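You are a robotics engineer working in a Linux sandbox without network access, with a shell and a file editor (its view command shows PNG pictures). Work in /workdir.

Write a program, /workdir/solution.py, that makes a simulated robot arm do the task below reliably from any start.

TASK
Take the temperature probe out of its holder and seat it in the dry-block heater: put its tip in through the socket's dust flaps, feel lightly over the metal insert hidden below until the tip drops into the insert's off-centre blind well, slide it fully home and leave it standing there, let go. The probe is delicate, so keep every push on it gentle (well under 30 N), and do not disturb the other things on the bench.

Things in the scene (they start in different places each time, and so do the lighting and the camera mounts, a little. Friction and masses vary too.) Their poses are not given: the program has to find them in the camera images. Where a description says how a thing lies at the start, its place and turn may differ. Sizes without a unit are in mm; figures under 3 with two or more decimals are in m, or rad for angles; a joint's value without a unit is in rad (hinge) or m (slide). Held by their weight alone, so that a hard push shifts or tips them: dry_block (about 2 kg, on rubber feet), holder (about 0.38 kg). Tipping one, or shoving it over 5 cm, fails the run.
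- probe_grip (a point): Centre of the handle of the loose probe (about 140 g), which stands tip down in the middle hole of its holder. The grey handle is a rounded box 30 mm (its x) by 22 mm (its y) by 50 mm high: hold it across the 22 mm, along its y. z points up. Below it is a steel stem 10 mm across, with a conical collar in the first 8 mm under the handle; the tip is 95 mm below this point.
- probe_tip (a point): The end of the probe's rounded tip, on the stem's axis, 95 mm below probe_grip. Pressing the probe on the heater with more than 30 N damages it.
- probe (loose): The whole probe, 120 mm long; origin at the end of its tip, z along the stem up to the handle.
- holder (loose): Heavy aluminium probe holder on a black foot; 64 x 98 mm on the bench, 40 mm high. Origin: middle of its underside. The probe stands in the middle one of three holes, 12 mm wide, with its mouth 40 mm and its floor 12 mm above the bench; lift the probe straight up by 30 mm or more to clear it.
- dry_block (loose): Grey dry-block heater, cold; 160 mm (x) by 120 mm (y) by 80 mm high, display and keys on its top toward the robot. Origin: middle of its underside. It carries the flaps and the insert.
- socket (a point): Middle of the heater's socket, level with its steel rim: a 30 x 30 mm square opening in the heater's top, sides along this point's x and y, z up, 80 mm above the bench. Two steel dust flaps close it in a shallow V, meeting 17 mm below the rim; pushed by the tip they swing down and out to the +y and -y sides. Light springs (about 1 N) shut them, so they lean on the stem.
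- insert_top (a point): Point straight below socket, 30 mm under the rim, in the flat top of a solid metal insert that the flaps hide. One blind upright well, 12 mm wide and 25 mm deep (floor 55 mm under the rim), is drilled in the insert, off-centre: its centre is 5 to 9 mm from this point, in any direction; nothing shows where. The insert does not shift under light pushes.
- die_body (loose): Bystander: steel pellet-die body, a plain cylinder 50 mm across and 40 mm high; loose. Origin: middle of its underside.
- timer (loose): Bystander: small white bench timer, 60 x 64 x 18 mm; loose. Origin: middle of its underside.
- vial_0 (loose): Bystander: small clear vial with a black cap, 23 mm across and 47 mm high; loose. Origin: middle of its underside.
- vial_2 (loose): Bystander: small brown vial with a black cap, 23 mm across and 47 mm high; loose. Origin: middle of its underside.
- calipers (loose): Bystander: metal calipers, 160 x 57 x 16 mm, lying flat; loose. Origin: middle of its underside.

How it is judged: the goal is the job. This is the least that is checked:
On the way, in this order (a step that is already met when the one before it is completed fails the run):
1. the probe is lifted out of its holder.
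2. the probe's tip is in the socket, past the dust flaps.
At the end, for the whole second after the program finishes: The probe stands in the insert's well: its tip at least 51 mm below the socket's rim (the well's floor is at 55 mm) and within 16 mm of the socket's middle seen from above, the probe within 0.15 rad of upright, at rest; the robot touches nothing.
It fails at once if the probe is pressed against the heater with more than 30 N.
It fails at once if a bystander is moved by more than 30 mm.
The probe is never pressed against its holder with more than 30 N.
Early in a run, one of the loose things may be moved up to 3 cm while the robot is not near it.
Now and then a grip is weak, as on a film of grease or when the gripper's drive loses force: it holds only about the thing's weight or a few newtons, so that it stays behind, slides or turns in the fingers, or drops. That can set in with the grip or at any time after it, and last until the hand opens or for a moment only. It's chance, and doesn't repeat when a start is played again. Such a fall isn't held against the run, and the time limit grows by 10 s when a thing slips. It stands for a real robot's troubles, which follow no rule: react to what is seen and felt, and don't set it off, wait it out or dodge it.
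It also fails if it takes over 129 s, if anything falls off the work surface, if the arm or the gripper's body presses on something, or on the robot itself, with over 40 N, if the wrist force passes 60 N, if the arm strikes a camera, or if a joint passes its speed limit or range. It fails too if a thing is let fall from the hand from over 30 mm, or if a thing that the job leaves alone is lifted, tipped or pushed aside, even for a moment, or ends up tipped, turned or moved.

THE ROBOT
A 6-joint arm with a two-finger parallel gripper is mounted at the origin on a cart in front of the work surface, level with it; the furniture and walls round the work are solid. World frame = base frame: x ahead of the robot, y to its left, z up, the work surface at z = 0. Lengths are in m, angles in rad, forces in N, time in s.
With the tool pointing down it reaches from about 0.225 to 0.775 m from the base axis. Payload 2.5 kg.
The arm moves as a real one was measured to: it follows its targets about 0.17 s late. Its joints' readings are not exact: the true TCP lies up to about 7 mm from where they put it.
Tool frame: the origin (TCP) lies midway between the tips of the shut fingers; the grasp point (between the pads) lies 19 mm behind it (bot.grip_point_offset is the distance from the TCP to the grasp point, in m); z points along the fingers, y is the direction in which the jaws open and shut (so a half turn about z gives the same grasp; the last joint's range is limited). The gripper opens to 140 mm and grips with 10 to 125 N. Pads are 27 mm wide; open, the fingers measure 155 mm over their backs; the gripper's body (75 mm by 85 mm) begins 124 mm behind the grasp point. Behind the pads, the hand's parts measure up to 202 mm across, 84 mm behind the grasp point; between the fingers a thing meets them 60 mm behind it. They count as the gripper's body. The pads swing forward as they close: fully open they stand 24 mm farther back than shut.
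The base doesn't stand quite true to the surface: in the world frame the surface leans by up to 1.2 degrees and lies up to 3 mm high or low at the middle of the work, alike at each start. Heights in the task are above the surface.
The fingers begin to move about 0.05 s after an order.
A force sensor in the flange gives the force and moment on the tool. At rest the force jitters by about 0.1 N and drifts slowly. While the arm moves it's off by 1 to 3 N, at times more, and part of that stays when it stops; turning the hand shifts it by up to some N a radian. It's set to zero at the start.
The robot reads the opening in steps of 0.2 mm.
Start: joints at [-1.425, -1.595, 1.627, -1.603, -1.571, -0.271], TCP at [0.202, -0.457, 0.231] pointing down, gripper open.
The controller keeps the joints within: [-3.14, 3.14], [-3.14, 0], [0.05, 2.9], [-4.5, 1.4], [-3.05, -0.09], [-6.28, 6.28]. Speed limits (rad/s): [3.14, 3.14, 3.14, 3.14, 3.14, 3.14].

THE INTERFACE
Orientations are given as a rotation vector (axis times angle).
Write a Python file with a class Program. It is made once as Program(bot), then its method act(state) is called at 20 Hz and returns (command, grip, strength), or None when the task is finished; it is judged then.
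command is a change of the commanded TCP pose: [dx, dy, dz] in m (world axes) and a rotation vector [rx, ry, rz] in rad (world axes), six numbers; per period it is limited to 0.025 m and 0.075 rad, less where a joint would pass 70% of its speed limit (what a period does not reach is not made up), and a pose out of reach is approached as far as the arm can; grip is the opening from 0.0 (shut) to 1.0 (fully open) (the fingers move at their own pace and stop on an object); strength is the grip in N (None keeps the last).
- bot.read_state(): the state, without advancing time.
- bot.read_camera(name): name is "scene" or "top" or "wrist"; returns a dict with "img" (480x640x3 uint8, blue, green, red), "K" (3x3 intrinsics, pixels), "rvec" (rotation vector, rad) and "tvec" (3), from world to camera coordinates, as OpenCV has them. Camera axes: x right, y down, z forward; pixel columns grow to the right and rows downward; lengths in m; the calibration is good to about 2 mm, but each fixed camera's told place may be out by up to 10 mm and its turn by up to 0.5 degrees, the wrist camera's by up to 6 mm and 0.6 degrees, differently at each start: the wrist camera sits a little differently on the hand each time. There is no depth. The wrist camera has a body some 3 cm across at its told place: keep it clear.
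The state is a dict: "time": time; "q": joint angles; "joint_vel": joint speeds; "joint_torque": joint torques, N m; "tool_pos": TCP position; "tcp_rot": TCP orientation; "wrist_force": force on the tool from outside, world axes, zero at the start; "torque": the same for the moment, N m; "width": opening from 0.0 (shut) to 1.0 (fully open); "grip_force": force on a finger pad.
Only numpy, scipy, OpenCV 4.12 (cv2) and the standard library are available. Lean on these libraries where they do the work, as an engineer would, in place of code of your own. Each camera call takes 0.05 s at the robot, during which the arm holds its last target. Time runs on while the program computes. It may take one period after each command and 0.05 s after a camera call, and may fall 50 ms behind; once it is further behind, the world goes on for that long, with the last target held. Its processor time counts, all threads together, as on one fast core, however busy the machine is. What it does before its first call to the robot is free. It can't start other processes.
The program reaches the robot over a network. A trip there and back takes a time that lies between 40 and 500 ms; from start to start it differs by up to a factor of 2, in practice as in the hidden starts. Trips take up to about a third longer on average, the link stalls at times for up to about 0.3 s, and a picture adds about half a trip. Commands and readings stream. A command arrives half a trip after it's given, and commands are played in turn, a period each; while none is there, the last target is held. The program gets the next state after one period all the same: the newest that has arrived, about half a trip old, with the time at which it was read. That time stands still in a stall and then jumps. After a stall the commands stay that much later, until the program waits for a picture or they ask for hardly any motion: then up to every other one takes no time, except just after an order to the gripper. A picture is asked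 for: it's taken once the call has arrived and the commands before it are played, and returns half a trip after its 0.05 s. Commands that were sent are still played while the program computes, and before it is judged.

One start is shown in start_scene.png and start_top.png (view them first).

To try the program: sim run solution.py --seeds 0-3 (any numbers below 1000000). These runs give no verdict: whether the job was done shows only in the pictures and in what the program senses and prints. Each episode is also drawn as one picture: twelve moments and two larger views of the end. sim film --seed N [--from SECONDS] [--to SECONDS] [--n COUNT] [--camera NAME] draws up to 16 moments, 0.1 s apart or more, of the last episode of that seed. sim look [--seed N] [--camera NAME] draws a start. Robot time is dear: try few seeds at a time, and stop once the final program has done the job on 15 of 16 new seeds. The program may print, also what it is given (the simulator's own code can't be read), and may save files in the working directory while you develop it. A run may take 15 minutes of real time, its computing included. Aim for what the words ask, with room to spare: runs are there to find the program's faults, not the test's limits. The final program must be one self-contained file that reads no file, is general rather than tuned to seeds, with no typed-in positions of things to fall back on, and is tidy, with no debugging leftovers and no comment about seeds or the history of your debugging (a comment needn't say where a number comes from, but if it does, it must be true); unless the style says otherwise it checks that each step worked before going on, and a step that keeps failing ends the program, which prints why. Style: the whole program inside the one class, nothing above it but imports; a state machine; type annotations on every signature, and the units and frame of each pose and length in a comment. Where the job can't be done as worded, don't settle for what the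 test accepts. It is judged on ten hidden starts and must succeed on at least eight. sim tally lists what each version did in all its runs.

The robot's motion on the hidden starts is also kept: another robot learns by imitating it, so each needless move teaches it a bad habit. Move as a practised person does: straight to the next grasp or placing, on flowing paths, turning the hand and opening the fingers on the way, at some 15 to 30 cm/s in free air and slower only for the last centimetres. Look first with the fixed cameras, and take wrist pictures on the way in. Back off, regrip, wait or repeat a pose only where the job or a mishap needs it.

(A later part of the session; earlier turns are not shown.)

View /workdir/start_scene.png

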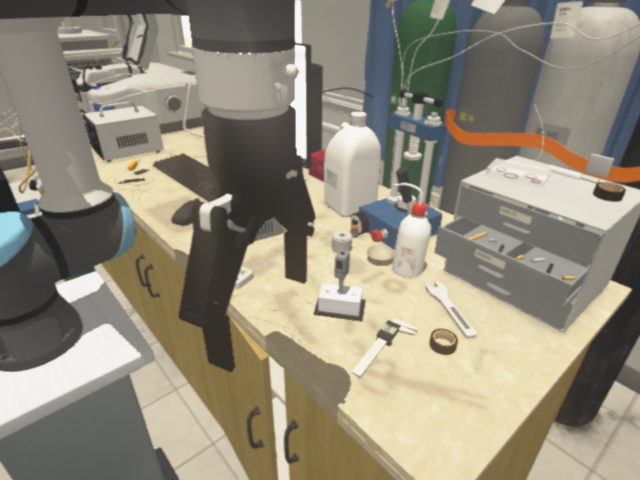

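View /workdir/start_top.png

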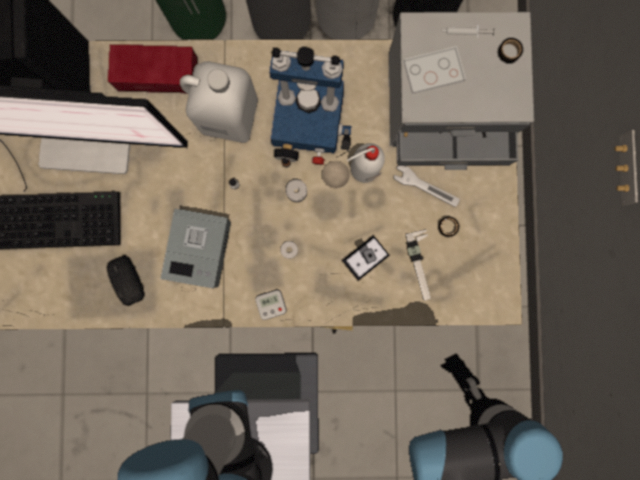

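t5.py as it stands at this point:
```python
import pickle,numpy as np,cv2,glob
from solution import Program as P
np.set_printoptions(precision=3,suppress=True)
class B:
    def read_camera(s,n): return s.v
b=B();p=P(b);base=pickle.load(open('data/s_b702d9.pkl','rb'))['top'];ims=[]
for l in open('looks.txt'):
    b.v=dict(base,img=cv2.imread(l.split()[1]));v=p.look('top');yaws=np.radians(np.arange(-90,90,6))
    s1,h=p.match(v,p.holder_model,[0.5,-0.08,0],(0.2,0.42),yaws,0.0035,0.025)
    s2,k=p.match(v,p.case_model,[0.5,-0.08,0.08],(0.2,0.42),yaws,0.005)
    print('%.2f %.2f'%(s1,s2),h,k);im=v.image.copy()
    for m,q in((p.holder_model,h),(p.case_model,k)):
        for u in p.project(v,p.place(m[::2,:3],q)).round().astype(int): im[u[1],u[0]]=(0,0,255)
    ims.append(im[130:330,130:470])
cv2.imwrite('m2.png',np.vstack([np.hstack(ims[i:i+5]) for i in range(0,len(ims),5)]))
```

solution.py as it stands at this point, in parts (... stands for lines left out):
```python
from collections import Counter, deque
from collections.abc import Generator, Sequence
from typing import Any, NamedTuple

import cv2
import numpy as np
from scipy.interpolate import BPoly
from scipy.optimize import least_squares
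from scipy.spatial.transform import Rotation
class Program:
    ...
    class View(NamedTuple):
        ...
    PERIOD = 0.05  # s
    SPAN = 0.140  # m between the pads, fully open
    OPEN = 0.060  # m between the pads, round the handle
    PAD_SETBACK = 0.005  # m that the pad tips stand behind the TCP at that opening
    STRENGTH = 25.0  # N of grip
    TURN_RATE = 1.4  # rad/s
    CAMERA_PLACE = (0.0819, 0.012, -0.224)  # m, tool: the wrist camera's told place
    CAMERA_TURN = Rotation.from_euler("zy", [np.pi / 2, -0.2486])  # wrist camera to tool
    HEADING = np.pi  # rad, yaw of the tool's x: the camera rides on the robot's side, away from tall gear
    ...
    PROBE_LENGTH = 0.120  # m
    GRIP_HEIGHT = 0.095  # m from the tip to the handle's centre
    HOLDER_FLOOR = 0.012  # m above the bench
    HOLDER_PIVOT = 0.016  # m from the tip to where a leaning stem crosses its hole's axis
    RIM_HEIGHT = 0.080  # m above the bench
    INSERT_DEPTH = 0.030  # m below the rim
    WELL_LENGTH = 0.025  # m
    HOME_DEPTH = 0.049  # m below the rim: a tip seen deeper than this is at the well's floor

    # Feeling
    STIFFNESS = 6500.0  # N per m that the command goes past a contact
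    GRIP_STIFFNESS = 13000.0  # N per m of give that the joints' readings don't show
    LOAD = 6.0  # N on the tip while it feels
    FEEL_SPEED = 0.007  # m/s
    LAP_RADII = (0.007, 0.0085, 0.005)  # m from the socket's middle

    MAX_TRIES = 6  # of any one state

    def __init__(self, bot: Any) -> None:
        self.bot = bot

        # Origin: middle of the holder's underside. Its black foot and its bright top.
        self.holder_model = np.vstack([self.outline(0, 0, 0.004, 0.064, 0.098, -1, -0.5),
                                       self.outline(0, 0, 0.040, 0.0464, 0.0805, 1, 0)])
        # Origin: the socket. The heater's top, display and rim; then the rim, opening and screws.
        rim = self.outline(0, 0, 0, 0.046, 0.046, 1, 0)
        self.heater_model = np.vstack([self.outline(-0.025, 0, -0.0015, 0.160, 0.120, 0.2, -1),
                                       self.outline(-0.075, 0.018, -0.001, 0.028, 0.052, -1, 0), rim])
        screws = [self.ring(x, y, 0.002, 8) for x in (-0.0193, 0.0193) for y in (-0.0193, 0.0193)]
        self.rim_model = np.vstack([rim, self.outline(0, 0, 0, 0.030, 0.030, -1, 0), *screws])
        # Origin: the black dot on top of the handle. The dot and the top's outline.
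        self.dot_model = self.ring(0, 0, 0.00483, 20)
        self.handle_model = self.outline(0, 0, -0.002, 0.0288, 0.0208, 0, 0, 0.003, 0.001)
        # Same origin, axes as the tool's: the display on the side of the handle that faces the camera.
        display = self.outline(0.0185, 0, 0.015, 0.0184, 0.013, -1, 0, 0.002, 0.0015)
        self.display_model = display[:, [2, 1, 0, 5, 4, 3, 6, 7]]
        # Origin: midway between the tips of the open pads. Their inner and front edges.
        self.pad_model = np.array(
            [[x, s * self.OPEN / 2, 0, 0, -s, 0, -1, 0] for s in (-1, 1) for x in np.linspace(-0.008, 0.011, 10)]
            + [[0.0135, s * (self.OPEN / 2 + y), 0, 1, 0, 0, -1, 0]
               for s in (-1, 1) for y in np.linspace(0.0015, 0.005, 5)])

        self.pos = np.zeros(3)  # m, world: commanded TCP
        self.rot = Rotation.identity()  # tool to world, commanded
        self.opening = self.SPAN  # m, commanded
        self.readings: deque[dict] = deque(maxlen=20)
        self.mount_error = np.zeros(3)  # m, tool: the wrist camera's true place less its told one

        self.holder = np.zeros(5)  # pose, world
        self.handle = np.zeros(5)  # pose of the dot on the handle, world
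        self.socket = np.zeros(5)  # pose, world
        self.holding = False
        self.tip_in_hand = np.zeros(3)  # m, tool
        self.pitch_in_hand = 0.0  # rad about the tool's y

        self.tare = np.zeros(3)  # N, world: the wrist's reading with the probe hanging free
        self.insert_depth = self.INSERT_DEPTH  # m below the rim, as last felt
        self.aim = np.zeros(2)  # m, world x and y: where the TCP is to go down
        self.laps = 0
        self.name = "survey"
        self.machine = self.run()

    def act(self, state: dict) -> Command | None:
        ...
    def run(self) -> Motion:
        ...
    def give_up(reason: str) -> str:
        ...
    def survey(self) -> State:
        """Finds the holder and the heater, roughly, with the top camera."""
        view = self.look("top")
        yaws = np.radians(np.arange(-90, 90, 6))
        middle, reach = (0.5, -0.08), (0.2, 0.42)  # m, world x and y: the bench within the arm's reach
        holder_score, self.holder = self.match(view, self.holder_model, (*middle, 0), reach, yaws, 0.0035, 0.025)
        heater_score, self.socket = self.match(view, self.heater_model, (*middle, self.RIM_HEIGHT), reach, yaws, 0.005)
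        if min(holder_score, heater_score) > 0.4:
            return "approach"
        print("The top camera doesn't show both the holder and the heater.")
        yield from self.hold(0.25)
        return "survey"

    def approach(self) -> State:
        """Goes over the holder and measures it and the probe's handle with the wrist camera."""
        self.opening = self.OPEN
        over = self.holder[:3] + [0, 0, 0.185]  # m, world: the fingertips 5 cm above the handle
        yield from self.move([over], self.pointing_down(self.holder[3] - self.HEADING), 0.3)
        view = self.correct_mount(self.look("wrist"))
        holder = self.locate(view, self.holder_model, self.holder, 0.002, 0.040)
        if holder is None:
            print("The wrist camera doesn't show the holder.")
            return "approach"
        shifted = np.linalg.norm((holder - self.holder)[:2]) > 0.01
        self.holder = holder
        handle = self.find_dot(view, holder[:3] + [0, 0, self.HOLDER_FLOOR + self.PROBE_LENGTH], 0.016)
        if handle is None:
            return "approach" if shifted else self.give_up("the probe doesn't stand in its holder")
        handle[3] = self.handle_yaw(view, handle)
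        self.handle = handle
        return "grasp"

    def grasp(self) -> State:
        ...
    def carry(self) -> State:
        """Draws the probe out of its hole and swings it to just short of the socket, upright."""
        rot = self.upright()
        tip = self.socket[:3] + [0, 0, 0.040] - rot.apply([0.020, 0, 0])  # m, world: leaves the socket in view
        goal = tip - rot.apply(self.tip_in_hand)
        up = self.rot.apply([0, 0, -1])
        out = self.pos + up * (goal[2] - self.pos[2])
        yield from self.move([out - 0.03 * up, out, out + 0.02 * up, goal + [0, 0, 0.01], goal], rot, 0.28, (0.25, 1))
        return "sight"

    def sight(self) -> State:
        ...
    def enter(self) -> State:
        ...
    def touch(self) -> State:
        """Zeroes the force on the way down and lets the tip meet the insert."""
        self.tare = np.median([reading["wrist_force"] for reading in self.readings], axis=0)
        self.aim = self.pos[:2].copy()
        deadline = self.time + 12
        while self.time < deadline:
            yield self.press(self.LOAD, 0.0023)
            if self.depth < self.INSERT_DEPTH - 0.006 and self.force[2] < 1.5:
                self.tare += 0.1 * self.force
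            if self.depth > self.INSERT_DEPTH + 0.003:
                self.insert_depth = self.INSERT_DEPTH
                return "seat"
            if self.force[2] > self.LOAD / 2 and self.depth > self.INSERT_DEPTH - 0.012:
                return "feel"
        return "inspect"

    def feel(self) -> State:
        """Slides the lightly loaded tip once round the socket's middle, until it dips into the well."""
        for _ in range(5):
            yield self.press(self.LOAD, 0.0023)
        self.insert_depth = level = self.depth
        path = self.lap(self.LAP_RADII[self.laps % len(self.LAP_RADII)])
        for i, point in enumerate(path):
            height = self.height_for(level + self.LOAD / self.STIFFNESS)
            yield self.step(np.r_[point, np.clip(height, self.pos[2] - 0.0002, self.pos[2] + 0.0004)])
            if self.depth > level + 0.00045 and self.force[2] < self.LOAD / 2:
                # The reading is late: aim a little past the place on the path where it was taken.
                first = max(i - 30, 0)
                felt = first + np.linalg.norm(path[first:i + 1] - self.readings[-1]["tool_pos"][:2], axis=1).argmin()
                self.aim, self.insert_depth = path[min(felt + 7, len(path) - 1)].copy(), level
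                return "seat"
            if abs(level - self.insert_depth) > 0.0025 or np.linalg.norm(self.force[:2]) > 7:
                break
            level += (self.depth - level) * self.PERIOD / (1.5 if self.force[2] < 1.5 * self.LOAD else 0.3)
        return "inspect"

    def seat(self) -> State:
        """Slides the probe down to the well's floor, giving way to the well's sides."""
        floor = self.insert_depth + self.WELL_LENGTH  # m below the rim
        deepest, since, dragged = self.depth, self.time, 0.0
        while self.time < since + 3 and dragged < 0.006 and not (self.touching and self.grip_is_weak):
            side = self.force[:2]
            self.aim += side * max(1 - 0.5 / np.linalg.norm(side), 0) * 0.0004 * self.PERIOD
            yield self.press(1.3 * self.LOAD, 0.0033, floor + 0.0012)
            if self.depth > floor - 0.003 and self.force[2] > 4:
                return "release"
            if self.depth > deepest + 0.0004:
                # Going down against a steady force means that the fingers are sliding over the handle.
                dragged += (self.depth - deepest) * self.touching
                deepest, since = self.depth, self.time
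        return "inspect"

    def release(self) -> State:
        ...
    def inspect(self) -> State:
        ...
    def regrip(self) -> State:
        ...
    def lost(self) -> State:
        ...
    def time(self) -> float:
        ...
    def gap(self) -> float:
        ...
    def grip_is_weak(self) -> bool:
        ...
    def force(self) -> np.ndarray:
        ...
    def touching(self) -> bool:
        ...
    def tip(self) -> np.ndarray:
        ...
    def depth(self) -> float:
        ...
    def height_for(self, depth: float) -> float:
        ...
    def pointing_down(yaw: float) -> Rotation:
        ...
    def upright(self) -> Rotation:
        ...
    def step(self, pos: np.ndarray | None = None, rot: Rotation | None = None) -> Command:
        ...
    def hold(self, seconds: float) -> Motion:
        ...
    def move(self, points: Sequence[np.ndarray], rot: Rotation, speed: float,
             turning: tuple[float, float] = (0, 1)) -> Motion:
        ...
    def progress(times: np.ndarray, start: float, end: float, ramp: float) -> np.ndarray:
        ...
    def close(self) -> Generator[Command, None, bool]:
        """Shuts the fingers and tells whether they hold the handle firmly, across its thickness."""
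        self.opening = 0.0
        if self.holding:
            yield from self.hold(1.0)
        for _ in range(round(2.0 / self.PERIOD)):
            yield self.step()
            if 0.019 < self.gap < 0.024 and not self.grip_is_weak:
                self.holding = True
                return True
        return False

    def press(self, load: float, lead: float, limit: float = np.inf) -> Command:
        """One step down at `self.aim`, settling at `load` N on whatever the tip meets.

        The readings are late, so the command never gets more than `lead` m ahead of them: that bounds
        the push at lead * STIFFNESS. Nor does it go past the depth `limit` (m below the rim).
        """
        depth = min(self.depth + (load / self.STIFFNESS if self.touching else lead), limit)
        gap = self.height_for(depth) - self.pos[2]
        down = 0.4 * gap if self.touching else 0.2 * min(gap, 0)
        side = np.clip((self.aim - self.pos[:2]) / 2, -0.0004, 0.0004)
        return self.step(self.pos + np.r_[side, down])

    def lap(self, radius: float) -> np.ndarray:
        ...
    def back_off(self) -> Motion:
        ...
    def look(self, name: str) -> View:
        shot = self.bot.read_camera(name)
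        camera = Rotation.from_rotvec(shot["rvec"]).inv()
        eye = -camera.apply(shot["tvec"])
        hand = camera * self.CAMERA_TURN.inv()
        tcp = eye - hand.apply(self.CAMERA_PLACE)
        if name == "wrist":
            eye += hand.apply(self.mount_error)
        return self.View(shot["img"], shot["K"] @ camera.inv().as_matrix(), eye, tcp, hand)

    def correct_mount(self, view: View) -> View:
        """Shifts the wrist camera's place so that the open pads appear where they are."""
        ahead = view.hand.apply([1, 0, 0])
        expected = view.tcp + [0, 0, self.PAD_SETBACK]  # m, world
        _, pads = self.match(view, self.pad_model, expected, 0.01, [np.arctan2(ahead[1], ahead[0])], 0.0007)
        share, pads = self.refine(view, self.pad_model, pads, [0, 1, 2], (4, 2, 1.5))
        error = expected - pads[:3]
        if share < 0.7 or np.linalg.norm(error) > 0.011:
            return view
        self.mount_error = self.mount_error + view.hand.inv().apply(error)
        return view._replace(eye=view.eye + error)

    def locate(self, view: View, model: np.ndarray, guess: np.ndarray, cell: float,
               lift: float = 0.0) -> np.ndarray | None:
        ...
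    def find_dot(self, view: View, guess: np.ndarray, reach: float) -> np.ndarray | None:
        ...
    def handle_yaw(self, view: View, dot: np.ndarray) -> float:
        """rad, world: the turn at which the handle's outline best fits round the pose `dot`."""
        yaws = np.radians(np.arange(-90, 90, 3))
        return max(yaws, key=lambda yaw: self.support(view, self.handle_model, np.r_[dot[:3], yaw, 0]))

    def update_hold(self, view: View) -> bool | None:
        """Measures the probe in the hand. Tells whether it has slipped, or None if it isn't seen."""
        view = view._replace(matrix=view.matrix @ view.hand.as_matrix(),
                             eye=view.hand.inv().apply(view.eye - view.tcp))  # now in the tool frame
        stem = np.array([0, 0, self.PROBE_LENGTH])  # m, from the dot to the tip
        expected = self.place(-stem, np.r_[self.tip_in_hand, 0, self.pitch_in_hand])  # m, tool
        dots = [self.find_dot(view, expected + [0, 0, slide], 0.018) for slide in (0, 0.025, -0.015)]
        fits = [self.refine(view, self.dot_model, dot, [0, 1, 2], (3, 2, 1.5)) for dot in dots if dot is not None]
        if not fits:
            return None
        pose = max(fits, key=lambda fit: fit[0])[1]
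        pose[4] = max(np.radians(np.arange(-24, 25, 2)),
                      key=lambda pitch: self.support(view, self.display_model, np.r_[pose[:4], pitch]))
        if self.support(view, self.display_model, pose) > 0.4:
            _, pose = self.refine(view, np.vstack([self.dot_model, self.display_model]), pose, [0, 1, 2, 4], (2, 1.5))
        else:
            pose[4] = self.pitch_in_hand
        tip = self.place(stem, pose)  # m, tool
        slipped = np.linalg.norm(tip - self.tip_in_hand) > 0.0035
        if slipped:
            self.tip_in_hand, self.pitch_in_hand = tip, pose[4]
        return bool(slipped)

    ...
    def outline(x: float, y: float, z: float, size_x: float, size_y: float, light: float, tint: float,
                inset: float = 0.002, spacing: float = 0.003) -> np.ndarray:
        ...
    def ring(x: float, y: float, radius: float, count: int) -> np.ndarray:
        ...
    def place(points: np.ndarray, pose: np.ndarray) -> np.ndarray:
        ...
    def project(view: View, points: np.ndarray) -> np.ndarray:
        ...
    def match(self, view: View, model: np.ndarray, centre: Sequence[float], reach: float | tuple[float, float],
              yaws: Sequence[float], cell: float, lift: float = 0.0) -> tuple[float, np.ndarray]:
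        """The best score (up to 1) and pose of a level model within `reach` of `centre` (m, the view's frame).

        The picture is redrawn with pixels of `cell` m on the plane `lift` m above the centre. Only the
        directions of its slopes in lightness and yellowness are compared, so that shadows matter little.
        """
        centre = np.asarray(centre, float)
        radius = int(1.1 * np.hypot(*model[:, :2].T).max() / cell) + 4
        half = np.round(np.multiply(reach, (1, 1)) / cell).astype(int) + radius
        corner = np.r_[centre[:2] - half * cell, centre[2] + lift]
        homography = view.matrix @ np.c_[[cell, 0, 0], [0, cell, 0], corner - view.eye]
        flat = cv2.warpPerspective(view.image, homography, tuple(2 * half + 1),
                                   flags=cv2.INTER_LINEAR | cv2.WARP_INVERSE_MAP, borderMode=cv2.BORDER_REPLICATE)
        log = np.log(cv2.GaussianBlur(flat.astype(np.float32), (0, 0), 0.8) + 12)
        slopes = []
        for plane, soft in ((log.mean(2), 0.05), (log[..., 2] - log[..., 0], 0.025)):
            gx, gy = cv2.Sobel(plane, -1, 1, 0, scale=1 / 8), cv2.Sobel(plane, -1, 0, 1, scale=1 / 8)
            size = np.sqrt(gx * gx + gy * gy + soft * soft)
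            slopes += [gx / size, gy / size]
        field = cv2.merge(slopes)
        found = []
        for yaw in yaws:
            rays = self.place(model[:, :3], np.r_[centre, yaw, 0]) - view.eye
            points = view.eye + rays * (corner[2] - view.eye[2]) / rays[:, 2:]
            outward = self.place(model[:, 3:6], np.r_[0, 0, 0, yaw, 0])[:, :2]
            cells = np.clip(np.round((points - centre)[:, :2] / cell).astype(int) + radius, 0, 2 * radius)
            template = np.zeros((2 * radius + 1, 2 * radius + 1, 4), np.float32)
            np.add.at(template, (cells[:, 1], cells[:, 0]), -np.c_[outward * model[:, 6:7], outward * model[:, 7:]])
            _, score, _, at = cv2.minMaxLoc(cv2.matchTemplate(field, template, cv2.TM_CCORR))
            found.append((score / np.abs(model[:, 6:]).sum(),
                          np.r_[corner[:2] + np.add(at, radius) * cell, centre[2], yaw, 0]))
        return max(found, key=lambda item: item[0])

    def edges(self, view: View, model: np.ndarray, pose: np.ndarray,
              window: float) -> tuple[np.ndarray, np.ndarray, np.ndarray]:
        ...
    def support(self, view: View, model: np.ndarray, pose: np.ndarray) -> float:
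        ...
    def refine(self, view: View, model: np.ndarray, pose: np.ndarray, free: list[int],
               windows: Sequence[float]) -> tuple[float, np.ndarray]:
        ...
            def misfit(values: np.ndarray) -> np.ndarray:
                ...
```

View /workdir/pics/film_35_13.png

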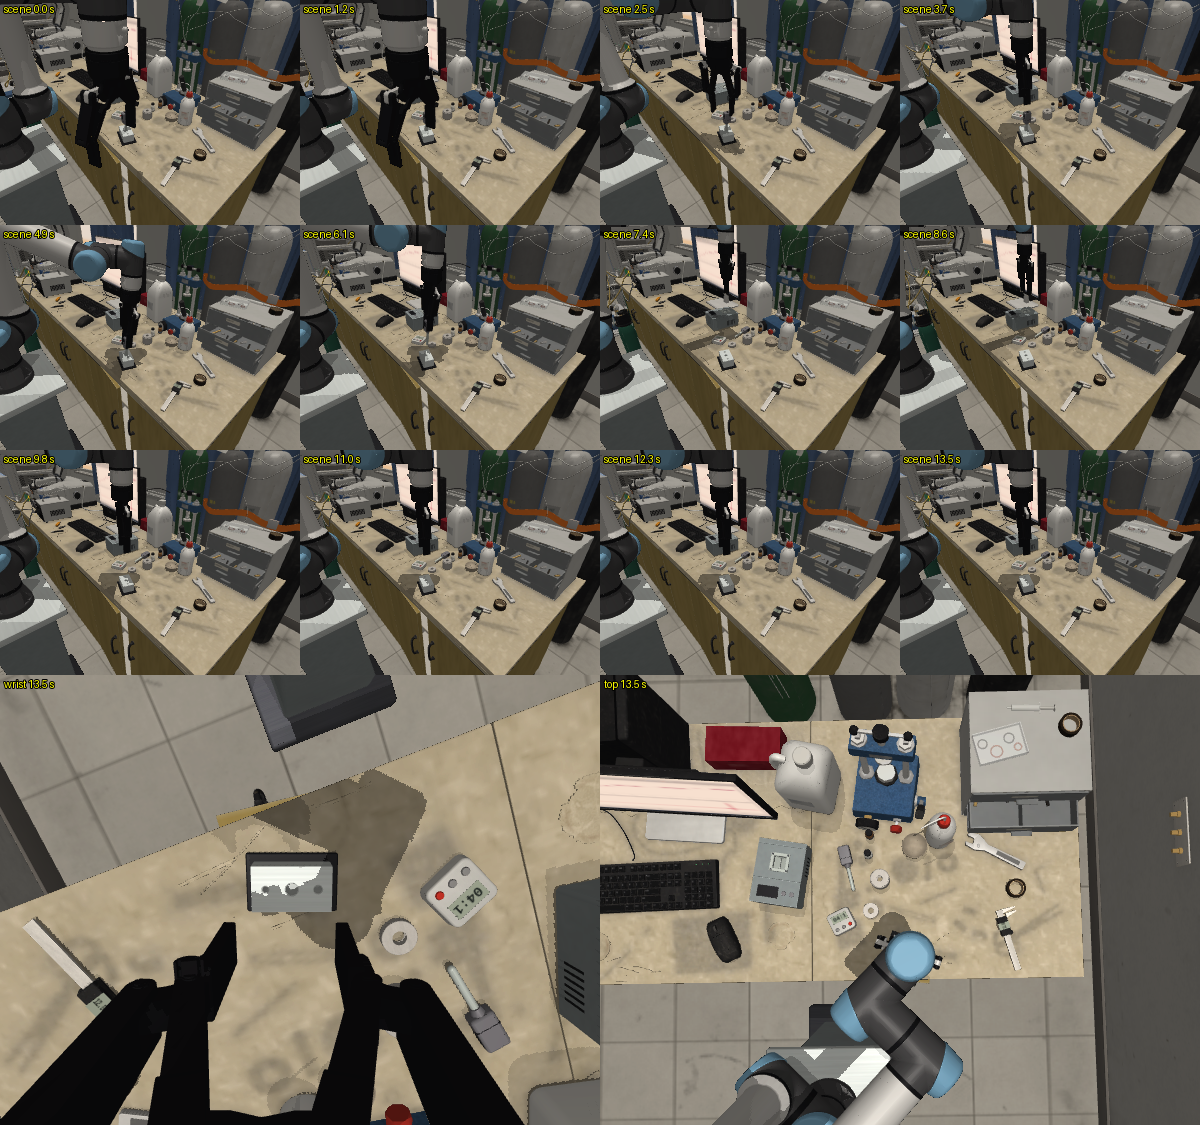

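```bash
cd /workdir; python3 - <<'E'
s=open('solution.py').read()
def rep(a,b):
    global s
    assert a in s,a
    s=s.replace(a,b)
rep("from typing import","from operator import itemgetter\nfrom typing import")
rep("key=lambda fit: fit[0]","key=itemgetter(0)");rep("key=lambda item: item[0]","key=itemgetter(0)")
rep("        return max(yaws, key=lambda yaw: self.support(view, self.handle_model, np.r_[dot[:3], yaw, 0]))",
    "        return yaws[np.argmax([self.support(view, self.handle_model, np.r_[dot[:3], yaw, 0]) for yaw in yaws])]")
rep("""        pose[4] = max(np.radians(np.arange(-24, 25, 2)),
                      key=lambda pitch: self.support(view, self.display_model, np.r_[pose[:4], pitch]))
""","""        pitches = np.radians(np.arange(-24, 25, 2))
        pose[4] = pitches[np.argmax([self.support(view, self.display_model, np.r_[pose[:4], p]) for p in pitches])]
""")
rep("        pose = max(fits, key=itemgetter(0))[1]\n","        pose = max(fits, key=itemgetter(0))[1]  # of the dot, tool\n")
rep("(0.5, -0.08), (0.2, 0.42)","(0.52, -0.08), (0.23, 0.44)")
rep("    LAP_RADII =","""    TOUCH_LEAD = 0.0023  # m that the command may lead the readings on the way to the insert
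    SEAT_LEAD = 0.0033  # m, the same in the well
    DIP = 0.00045  # m that the tip sinks to count as being over the well
    GIVE_WAY = 0.0004  # m/s sideways per N of side force in the well
    LAP_RADII =""")
rep("self.LOAD, 0.0023)","self.LOAD, self.TOUCH_LEAD)");rep("self.LOAD, 0.0033,","self.LOAD, self.SEAT_LEAD,")
rep("level + 0.00045","level + self.DIP");rep("0) * 0.0004 * self.PERIOD","0) * self.GIVE_WAY * self.PERIOD")
rep("        self.insert_depth = level = self.depth\n","        self.insert_depth = level = self.depth  # m below the rim; `level` follows the insert's top\n")
rep("self.LOAD / self.STIFFNESS)\n            yield","self.LOAD / self.STIFFNESS)  # m, world\n            yield")
rep(" > 7:\n                break"," > 7:\n                break  # the probe is sliding in the fingers, or the stem has met a wall")
rep("self.depth, self.time, 0.0\n","self.depth, self.time, 0.0  # m below the rim, s, m\n")
rep("            side = self.force[:2]\n","            side = self.force[:2]  # N, world\n")
rep("        goal = tip - rot.apply(self.tip_in_hand)\n","        goal = tip - rot.apply(self.tip_in_hand)  # m, world\n")
rep("(goal[2] - self.pos[2])\n","(goal[2] - self.pos[2])  # m, world: along the stem, well clear of the holder\n")
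rep("""        gap = self.height_for(depth) - self.pos[2]
        down = 0.4 * gap if self.touching else 0.2 * min(gap, 0)
        side = np.clip((self.aim - self.pos[:2]) / 2, -0.0004, 0.0004)
        return self.step(self.pos + np.r_[side, down])""","""        to_go = self.height_for(depth) - self.pos[2]  # m, world z
        rise = 0.4 * to_go if self.touching else 0.2 * min(to_go, 0)  # m, world z
        side = np.clip((self.aim - self.pos[:2]) / 2, -0.0004, 0.0004)  # m, world x and y
        return self.step(self.pos + np.r_[side, rise])""")
rep("""        if self.holding:
            yield from self.hold(1.0)""","""        if self.holding:
            yield from self.hold(1.0)  # until the readings no longer show the old grip""")
rep("        eye = -camera.apply(shot[\"tvec\"])\n","        eye = -camera.apply(shot[\"tvec\"])  # m, world\n")
rep("        tcp = eye - hand.apply(self.CAMERA_PLACE)\n","        tcp = eye - hand.apply(self.CAMERA_PLACE)  # m, world\n")
rep("        error = expected - pads[:3]\n","        error = expected - pads[:3]  # m, world\n")
rep("centre[2] + lift]\n","centre[2] + lift]  # m, the view's frame\n")
rep('''give_up("the probe doesn't stand in its holder")''','''give_up("the probe isn't standing in its holder")''')
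rep("        self.holder_model = np","        self.holder_model = np")
rep("        # Origin: middle of the holder's underside.","        # Edge models (m).\n        # Origin: middle of the holder's underside.")
open('solution.py','w').write(s)
E
awk 'length>120' solution.py; python3 t5.py 2>/dev/null >/dev/null; sed -i 's/case_model/heater_model/g; s/\[0.5,-0.08/[0.52,-0.08/g; s/(0.2,0.42)/(0.23,0.44)/g' t5.py; python3 t5.py | awk '{printf "%s %s | ",$1,$2}'; echo; sed -n 165,335p solution.py; sim run solution.py --seeds 100-107 | grep -v drawn
```

```text
0.80 0.71 | 0.83 0.78 | 0.90 0.71 | 0.79 0.72 | 0.71 0.68 | 0.86 0.76 | 0.82 0.73 | 0.83 0.74 | 0.78 0.66 | 0.82 0.68 | 0.79 0.80 | 0.84 0.69 | 0.85 0.73 | 0.77 0.74 | 0.87 0.77 | 0.76 0.72 | 0.88 0.74 | 0.79 0.76 | 0.77 0.75 | 0.83 0.72 | 0.81 0.82 | 0.79 0.78 | 0.85 0.71 | 0.80 0.68 | 0.85 0.76 | 0.68 0.72 | 0.83 0.75 | 0.89 0.65 | 0.76 0.70 | 0.82 0.77 | 
        yield from self.move([over], self.pointing_down(self.holder[3] - self.HEADING), 0.3)
        view = self.correct_mount(self.look("wrist"))
        holder = self.locate(view, self.holder_model, self.holder, 0.002, 0.040)
        if holder is None:
            print("The wrist camera doesn't show the holder.")
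            return "approach"
        shifted = np.linalg.norm((holder - self.holder)[:2]) > 0.01
        self.holder = holder
        handle = self.find_dot(view, holder[:3] + [0, 0, self.HOLDER_FLOOR + self.PROBE_LENGTH], 0.016)
        if handle is None:
            return "approach" if shifted else self.give_up("the probe isn't standing in its holder")
        handle[3] = self.handle_yaw(view, handle)
        self.handle = handle
        return "grasp"

    def grasp(self) -> State:
        """Comes down along the leaning probe and takes its handle."""
        pivot = self.holder[:3] + [0, 0, self.HOLDER_FLOOR + self.HOLDER_PIVOT]  # m, world
        axis = (self.handle[:3] - pivot) / np.linalg.norm(self.handle[:3] - pivot)
        rot = Rotation.align_vectors(axis, [0, 0, 1])[0] * self.pointing_down(self.handle[3] - self.HEADING)
        self.tip_in_hand = np.array([0, 0, self.GRIP_HEIGHT - self.bot.grip_point_offset])
        self.pitch_in_hand = 0.0
        goal = pivot + (self.tip_in_hand[2] - self.HOLDER_PIVOT) * axis  # m, world
        yield from self.move([goal + 0.075 * axis, goal + 0.055 * axis, goal], rot, 0.2, (0, 0.5))
        if (yield from self.close()):
            return "carry"
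        print("No firm grip on the handle.")
        self.opening = self.OPEN
        yield from self.hold(0.3)
        yield from self.move([goal + 0.07 * axis], rot, 0.2)
        return "approach"

    def carry(self) -> State:
        """Draws the probe out of its hole and swings it to just short of the socket, upright."""
        rot = self.upright()
        tip = self.socket[:3] + [0, 0, 0.040] - rot.apply([0.020, 0, 0])  # m, world: leaves the socket in view
        goal = tip - rot.apply(self.tip_in_hand)  # m, world
        up = self.rot.apply([0, 0, -1])
        out = self.pos + up * (goal[2] - self.pos[2])  # m, world: along the stem, well clear of the holder
        yield from self.move([out - 0.03 * up, out, out + 0.02 * up, goal + [0, 0, 0.01], goal], rot, 0.28, (0.25, 1))
        return "sight"

    def sight(self) -> State:
        """Measures the socket, and how the probe now sits in the hand, in one wrist picture."""
        view = self.look("wrist")
        heater = self.locate(view, self.heater_model, self.socket, 0.0025)
        if heater is None or self.update_hold(view) is None:
            print("The wrist camera doesn't show both the socket and the probe.")
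            yield from self.hold(0.5)
            return "sight"
        share, socket = self.refine(view, self.rim_model, heater, [0, 1], (2, 1.5))
        self.socket = socket if share > 0.4 else heater
        return "enter"

    def enter(self) -> State:
        """Puts the tip in through the flaps, at the socket's middle."""
        rot = self.upright()
        over = self.socket[:3] - rot.apply(self.tip_in_hand)  # m, world: the TCP with the tip at the rim
        yield from self.move([over + [0, 0, 0.025], over + [0, 0, 0.01], over - [0, 0, 0.021]], rot, 0.12, (0, 0.5))
        return "touch"

    def touch(self) -> State:
        """Zeroes the force on the way down and lets the tip meet the insert."""
        self.tare = np.median([reading["wrist_force"] for reading in self.readings], axis=0)
        self.aim = self.pos[:2].copy()
        deadline = self.time + 12
        while self.time < deadline:
            yield self.press(self.LOAD, self.TOUCH_LEAD)
            if self.depth < self.INSERT_DEPTH - 0.006 and self.force[2] < 1.5:
                self.tare += 0.1 * self.force
            if self.depth > self.INSERT_DEPTH + 0.003:
                self.insert_depth = self.INSERT_DEPTH
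                return "seat"
            if self.force[2] > self.LOAD / 2 and self.depth > self.INSERT_DEPTH - 0.012:
                return "feel"
        return "inspect"

    def feel(self) -> State:
        """Slides the lightly loaded tip once round the socket's middle, until it dips into the well."""
        for _ in range(5):
            yield self.press(self.LOAD, self.TOUCH_LEAD)
        self.insert_depth = level = self.depth  # m below the rim; `level` follows the insert's top
        path = self.lap(self.LAP_RADII[self.laps % len(self.LAP_RADII)])
        for i, point in enumerate(path):
            height = self.height_for(level + self.LOAD / self.STIFFNESS)  # m, world
            yield self.step(np.r_[point, np.clip(height, self.pos[2] - 0.0002, self.pos[2] + 0.0004)])
            if self.depth > level + self.DIP and self.force[2] < self.LOAD / 2:
                # The reading is late: aim a little past the place on the path where it was taken.
                first = max(i - 30, 0)
                felt = first + np.linalg.norm(path[first:i + 1] - self.readings[-1]["tool_pos"][:2], axis=1).argmin()
                self.aim, self.insert_depth = path[min(felt + 7, len(path) - 1)].copy(), level
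                return "seat"
            if abs(level - self.insert_depth) > 0.0025 or np.linalg.norm(self.force[:2]) > 7:
                break  # the probe is sliding in the fingers, or the stem has met a wall
            level += (self.depth - level) * self.PERIOD / (1.5 if self.force[2] < 1.5 * self.LOAD else 0.3)
        return "inspect"

    def seat(self) -> State:
        """Slides the probe down to the well's floor, giving way to the well's sides."""
        floor = self.insert_depth + self.WELL_LENGTH  # m below the rim
        deepest, since, dragged = self.depth, self.time, 0.0  # m below the rim, s, m
        while self.time < since + 3 and dragged < 0.006 and not (self.touching and self.grip_is_weak):
            side = self.force[:2]  # N, world
            self.aim += side * max(1 - 0.5 / np.linalg.norm(side), 0) * self.GIVE_WAY * self.PERIOD
            yield self.press(1.3 * self.LOAD, self.SEAT_LEAD, floor + 0.0012)
            if self.depth > floor - 0.003 and self.force[2] > 4:
                return "release"
            if self.depth > deepest + 0.0004:
                # Going down against a steady force means that the fingers are sliding over the handle.
                dragged += (self.depth - deepest) * self.touching
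                deepest, since = self.depth, self.time
        return "inspect"

    def release(self) -> State:
        """Lets go, lifts the hand clear and checks that the probe stands at the seated height."""
        self.holding, self.opening = False, self.OPEN
        yield self.step(np.r_[self.pos[:2], self.height_for(self.depth)])
        yield from self.hold(0.2)
        yield from self.move([self.pos + [0, 0, 0.085]], self.rot, 0.2)
        seated = self.socket[:3] + [0, 0, self.PROBE_LENGTH - self.INSERT_DEPTH - self.WELL_LENGTH]  # m, world
        view = self.look("wrist")
        dot = self.find_dot(view, seated, 0.028)
        if dot is None or self.refine(view, self.dot_model, dot, [0, 1, 2], (2, 1.5))[1][2] > seated[2] + 0.012:
            return self.give_up("the probe isn't seen standing in the well after letting go")
        print("The probe stands in the well.")
        return "stop"

    def inspect(self) -> State:
        """The tip didn't get home: looks whether the probe has moved in the fingers."""
        yield self.step(np.r_[self.pos[:2], max(self.height_for(self.depth), self.pos[2])])
        yield from self.hold(0.2)
        slipped = self.update_hold(self.look("wrist"))
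        yield self.step()
        if slipped is None:
            return "inspect"
        if self.depth > self.HOME_DEPTH:
            return "release"
        if slipped or self.grip_is_weak:
            print("The probe slipped in the fingers.")
            return "regrip"
        print("The well wasn't found on this lap.")
        self.laps += 1
        yield from self.back_off()
        return "touch"

    def regrip(self) -> State:
        """Stands the probe upright on its tip, takes a fresh grip on it and measures that grip."""
        rot = self.upright()
        yield from self.move([self.tip - rot.apply(self.tip_in_hand)], rot, 0.05)
        yield from self.hold(0.2)
        self.opening = 0.030
        yield from self.hold(0.1)
        if not (yield from self.close()):
            return "regrip"
        if self.update_hold(self.look("wrist")) is None:
            return "inspect"
        if self.depth > self.HOME_DEPTH:
            return "release"
        self.laps = 0
        yield from self.back_off()
        return "touch"

    def lost(self) -> State:
        """The hand is empty: goes back to see whether the probe stayed in its holder."""
        print("The probe slipped out of the hand.")
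        self.opening = self.OPEN
        yield from self.move([np.r_[self.pos[:2], max(self.pos[2], self.holder[2] + 0.185)]], self.rot, 0.3)
        return "approach"

    # ----------------------------------------------------------------- sensing

seed 100: ran (21.07 s, 0.39 s of it while the program computed)
  peaks (forces smoothed over 0.04 s; joint_speed as a share of its limit): {'wrist_N': 8.11, 'joint_speed': 0.46}
  printed:
    The probe stands in the well.
seed 101: ran (22.84 s, 0.41 s of it while the program computed)
  peaks (forces smoothed over 0.04 s; joint_speed as a share of its limit): {'wrist_N': 10.36, 'joint_speed': 0.63}
  printed:
    The probe stands in the well.
seed 102: ran (27.58 s, 0.4 s of it while the program computed)
  peaks (forces smoothed over 0.04 s; joint_speed as a share of its limit): {'wrist_N': 10.95, 'joint_speed': 0.65}
  printed:
    The probe stands in the well.
seed 103: ran (27.17 s, 0.38 s of it while the program computed)
  peaks (forces smoothed over 0.04 s; joint_speed as a share of its limit): {'wrist_N': 10.62, 'joint_speed': 0.59}
  printed:
    The probe stands in the well.
seed 104: ran (21.88 s, 0.41 s of it while the program computed)
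  peaks (forces smoothed over 0.04 s; joint_speed as a share of its limit): {'wrist_N': 10.11, 'joint_speed': 0.61}
  printed:
    The probe stands in the well.
seed 105: ran (28.67 s, 0.42 s of it while the program computed)
  peaks (forces smoothed over 0.04 s; joint_speed as a share of its limit): {'wrist_N': 9.9, 'joint_speed': 0.62}
  printed:
    The probe stands in the well.
seed 106: ran (27.29 s, 0.4 s of it while the program computed)
  peaks (forces smoothed over 0.04 s; joint_speed as a share of its limit): {'wrist_N': 9.09, 'joint_speed': 0.53}
  printed:
    The probe stands in the well.
seed 107: ran (22.8 s, 0.41 s of it while the program computed)
  peaks (forces smoothed over 0.04 s; joint_speed as a share of its limit): {'wrist_N': 11.38, 'joint_speed': 0.39}
  printed:
    The probe stands in the well.
8 run
```

```bash
cd /workdir; cat > t8.py <<'E'
import numpy as np
from solution import Program as P
from scipy.spatial.transform import Rotation as R
p=P(None);out=[]
for x in np.arange(.35,.64,.02):
 for y in np.arange(-.44,-.07,.03):
  for yaw in np.radians(np.arange(-48,49,6)):
    p.pos=np.array([.2024,-.4572,.2312]);p.rot=R.from_rotvec([-2.633,1.7138,0]);m=0
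    b=lambda q:np.arctan2(q[1],q[0])-np.arcsin(.1333/np.hypot(*q[:2]))
    q=b(p.pos)
    for c in p.move([np.array([x,y,.185])],p.pointing_down(yaw-np.pi),.3):
        n=b(p.pos);m=max(m,abs(n-q-c[0][5])/.05/3.14);q=n
    out.append((m,x,y,yaw))
o=np.array(sorted(out)[::-1]);print(o[:5].round(3),(o[:,0]>.69).mean())
E
python3 t8.py
```

```text
[[ 0.704  0.35  -0.08  -0.209]
 [ 0.698  0.37  -0.08  -0.209]
 [ 0.693  0.35  -0.08  -0.314]
 [ 0.692  0.37  -0.08  -0.314]
 [ 0.692  0.39  -0.08  -0.314]] 0.0021116138763197585
```

```bash
cd /workdir; sim run solution.py --seeds 108-115 | grep -v drawn; sim tally | tail -3; python3 - <<'E'
import cv2,glob,numpy as np,os
ims=[]
for s in range(100,116):
    f=max(glob.glob(f'/workdir/pics/film_*_{s}.png'),key=os.path.getmtime);im=cv2.imread(f)
    ims.append(np.hstack([cv2.resize(im[820:1000,200:380],(240,240)),cv2.resize(im[490:600,970:1080],(240,240))]))
cv2.imwrite('/workdir/m.png',np.vstack([np.hstack(ims[i:i+4]) for i in range(0,16,4)]))
E
```

View /workdir/m.png

```text
seed 108: ran (27.32 s, 0.4 s of it while the program computed)
  peaks (forces smoothed over 0.04 s; joint_speed as a share of its limit): {'wrist_N': 8.59, 'joint_speed': 0.43}
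  printed:
    The probe stands in the well.
seed 109: ran (23.35 s, 0.4 s of it while the program computed)
  peaks (forces smoothed over 0.04 s; joint_speed as a share of its limit): {'wrist_N': 9.32, 'joint_speed': 0.6}
  printed:
    The probe stands in the well.
seed 110: ran (25.23 s, 0.41 s of it while the program computed)
  peaks (forces smoothed over 0.04 s; joint_speed as a share of its limit): {'wrist_N': 9.02, 'joint_speed': 0.54}
  printed:
    The probe stands in the well.
seed 111: ran (26.52 s, 0.4 s of it while the program computed)
  peaks (forces smoothed over 0.04 s; joint_speed as a share of its limit): {'wrist_N': 9.94, 'joint_speed': 0.58}
  printed:
    The probe stands in the well.
seed 112: ran (26.97 s, 0.41 s of it while the program computed)
  peaks (forces smoothed over 0.04 s; joint_speed as a share of its limit): {'wrist_N': 11.09, 'joint_speed': 0.53}
  printed:
    The probe stands in the well.
seed 113: ran (29.91 s, 0.3 s of it while the program computed)
  peaks (forces smoothed over 0.04 s; joint_speed as a share of its limit): {'wrist_N': 9.3, 'joint_speed': 0.56}
  printed:
    The probe stands in the well.
seed 114: ran (25.17 s, 0.4 s of it while the program computed)
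  peaks (forces smoothed over 0.04 s; joint_speed as a share of its limit): {'wrist_N': 8.79, 'joint_speed': 0.56}
  printed:
    The probe stands in the well.
seed 115: ran (27.29 s, 0.4 s of it while the program computed)
  peaks (forces smoothed over 0.04 s; joint_speed as a share of its limit): {'wrist_N': 11.18, 'joint_speed': 0.58}
  printed:
    The probe stands in the well.
8 run
version 12, dev.py: 1 runs, on seeds 11; peak wrist force 7 N, highest fall 0 mm, largest shift of a thing to be left alone 0 mm
version 13, dev.py: 1 runs, on seeds 13; peak wrist force 5 N, highest fall 103 mm, largest shift of a thing to be left alone 0 mm
version 14, solution.py as it stands: 16 runs, on seeds 100-115; peak wrist force 11 N, highest fall 0 mm, largest shift of a thing to be left alone 1 mm
```

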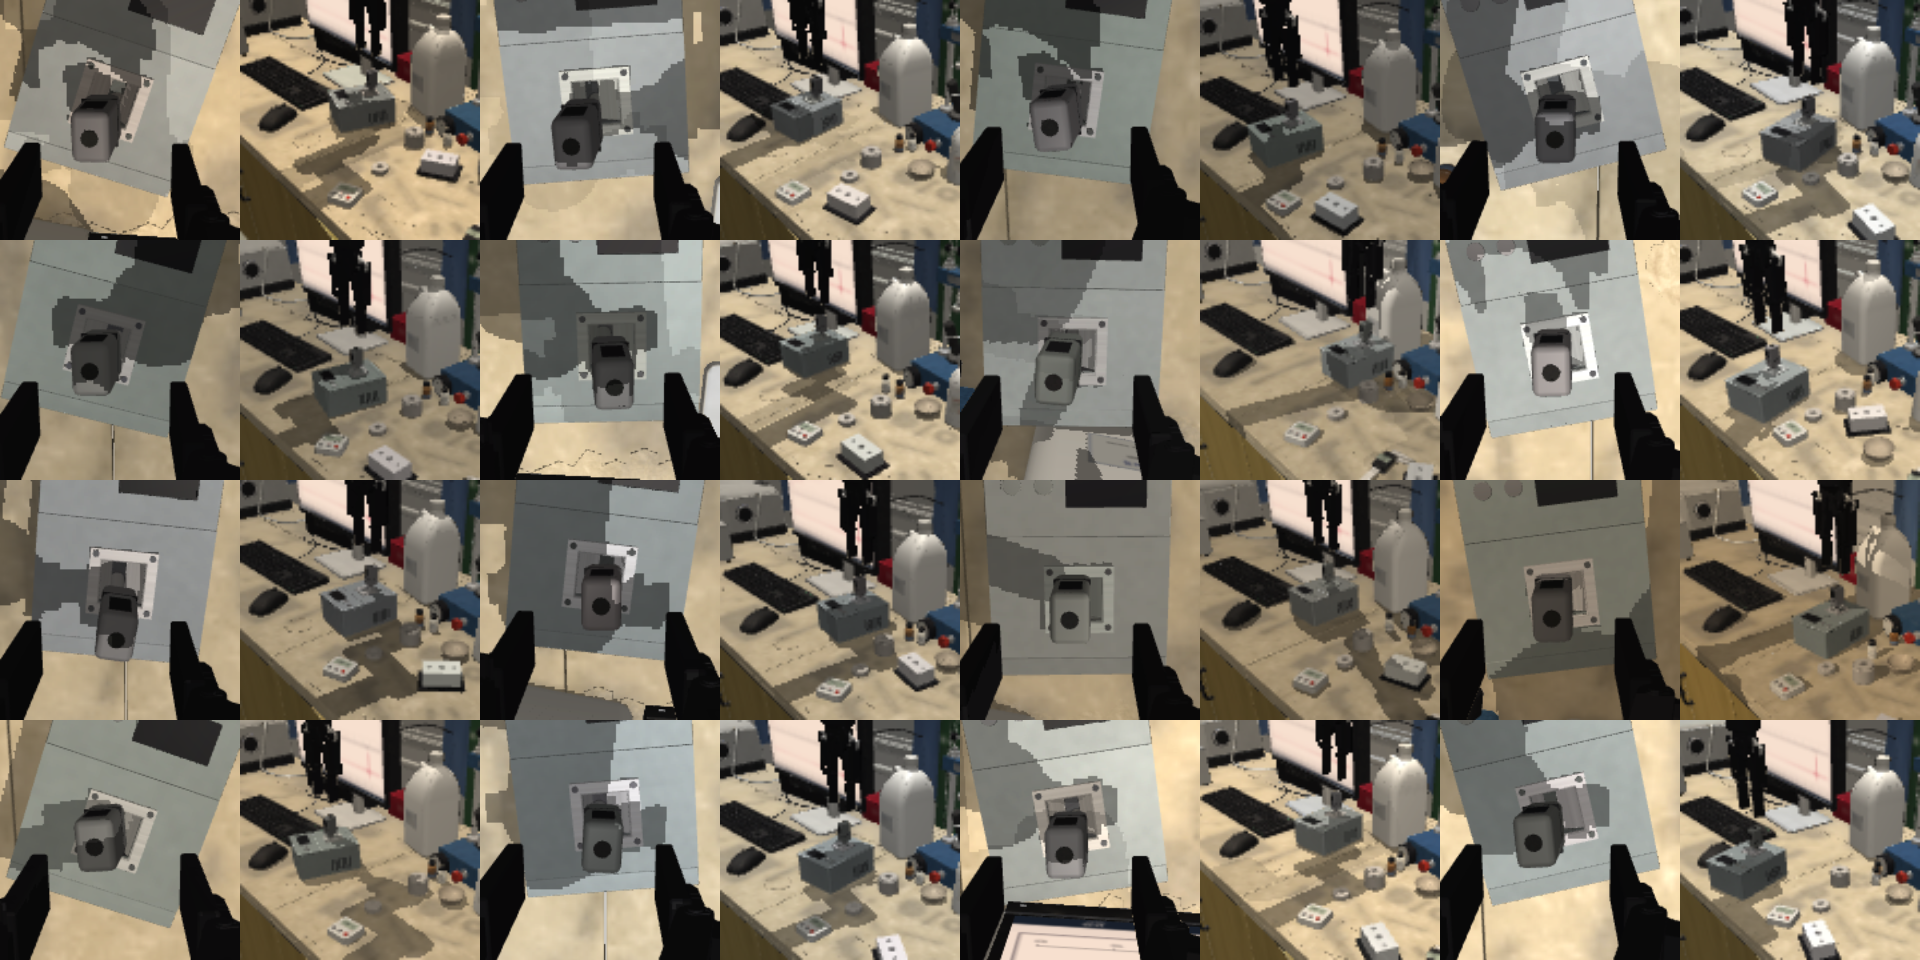

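```bash
cd /workdir; for st in 100:21.07 101:22.84 102:27.58 103:27.17 104:21.88 105:28.67 106:27.29 107:22.8 108:27.32 109:23.35 110:25.23 111:26.52 112:26.97 113:29.91 114:25.17 115:27.29; do s=${st%:*}; t=${st#*:}; sim film --seed $s --from $(python3 -c "print($t-1.2)") --to $t --n 4 --camera wrist; done > f.txt; python3 - <<'E'
import cv2,numpy as np
fs=[l.split()[1] for l in open('/workdir/f.txt')];print(cv2.imread(fs[0]).shape)
cv2.imwrite('/workdir/m.png',cv2.imread(fs[1]))
E
```

View /workdir/m.png

```text
(900, 1200, 3)
```

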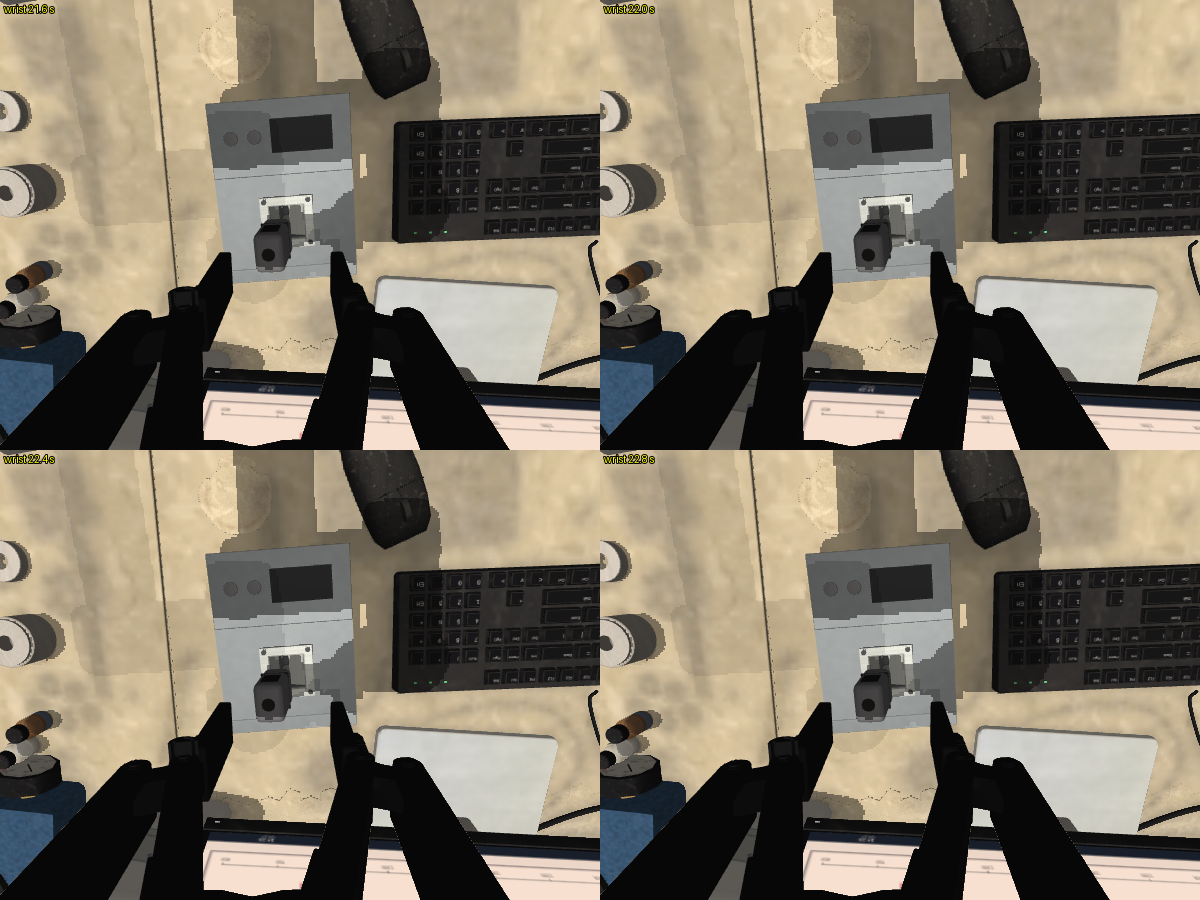

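```bash
cd /workdir; python3 - <<'E'
import cv2,numpy as np
for l in open('f.txt'):
    im=cv2.imread(l.split()[1],0).astype(np.float32);fr=[im[y:y+450,x:x+600][205:275,250:325] for y in(0,450) for x in(0,600)]
    print(l.split('_')[-1].strip(),[int((np.abs(f-fr[3])>20).sum()) for f in fr[:3]])
E
mkdir -p dev && mv a.py cap.py coarse.py d1.py dev.py inj.py lg.py mk.py old1.py per.py pv.py r.sh t*.py v.py wrap.py x1.py *.txt m.png m2.png data dev/; ls; grep -n "seed\|dbg\|open(" solution.py; sim tally | tail -1
```

```text
100.png [4, 1, 1]
101.png [5, 0, 0]
102.png [1, 2, 0]
103.png [2, 0, 0]
104.png [0, 0, 0]
105.png [0, 0, 0]
106.png [0, 0, 0]
107.png [5, 1, 0]
108.png [2, 1, 1]
109.png [0, 1, 0]
110.png [1, 1, 2]
111.png [1, 0, 0]
112.png [0, 0, 1]
113.png [0, 0, 0]
114.png [0, 2, 0]
115.png [5, 0, 0]
dev
pics
solution.py
start_scene.png
start_top.png
version 14, solution.py as it stands: 16 runs, on seeds 100-115; peak wrist force 11 N, highest fall 0 mm, largest shift of a thing to be left alone 1 mm
```

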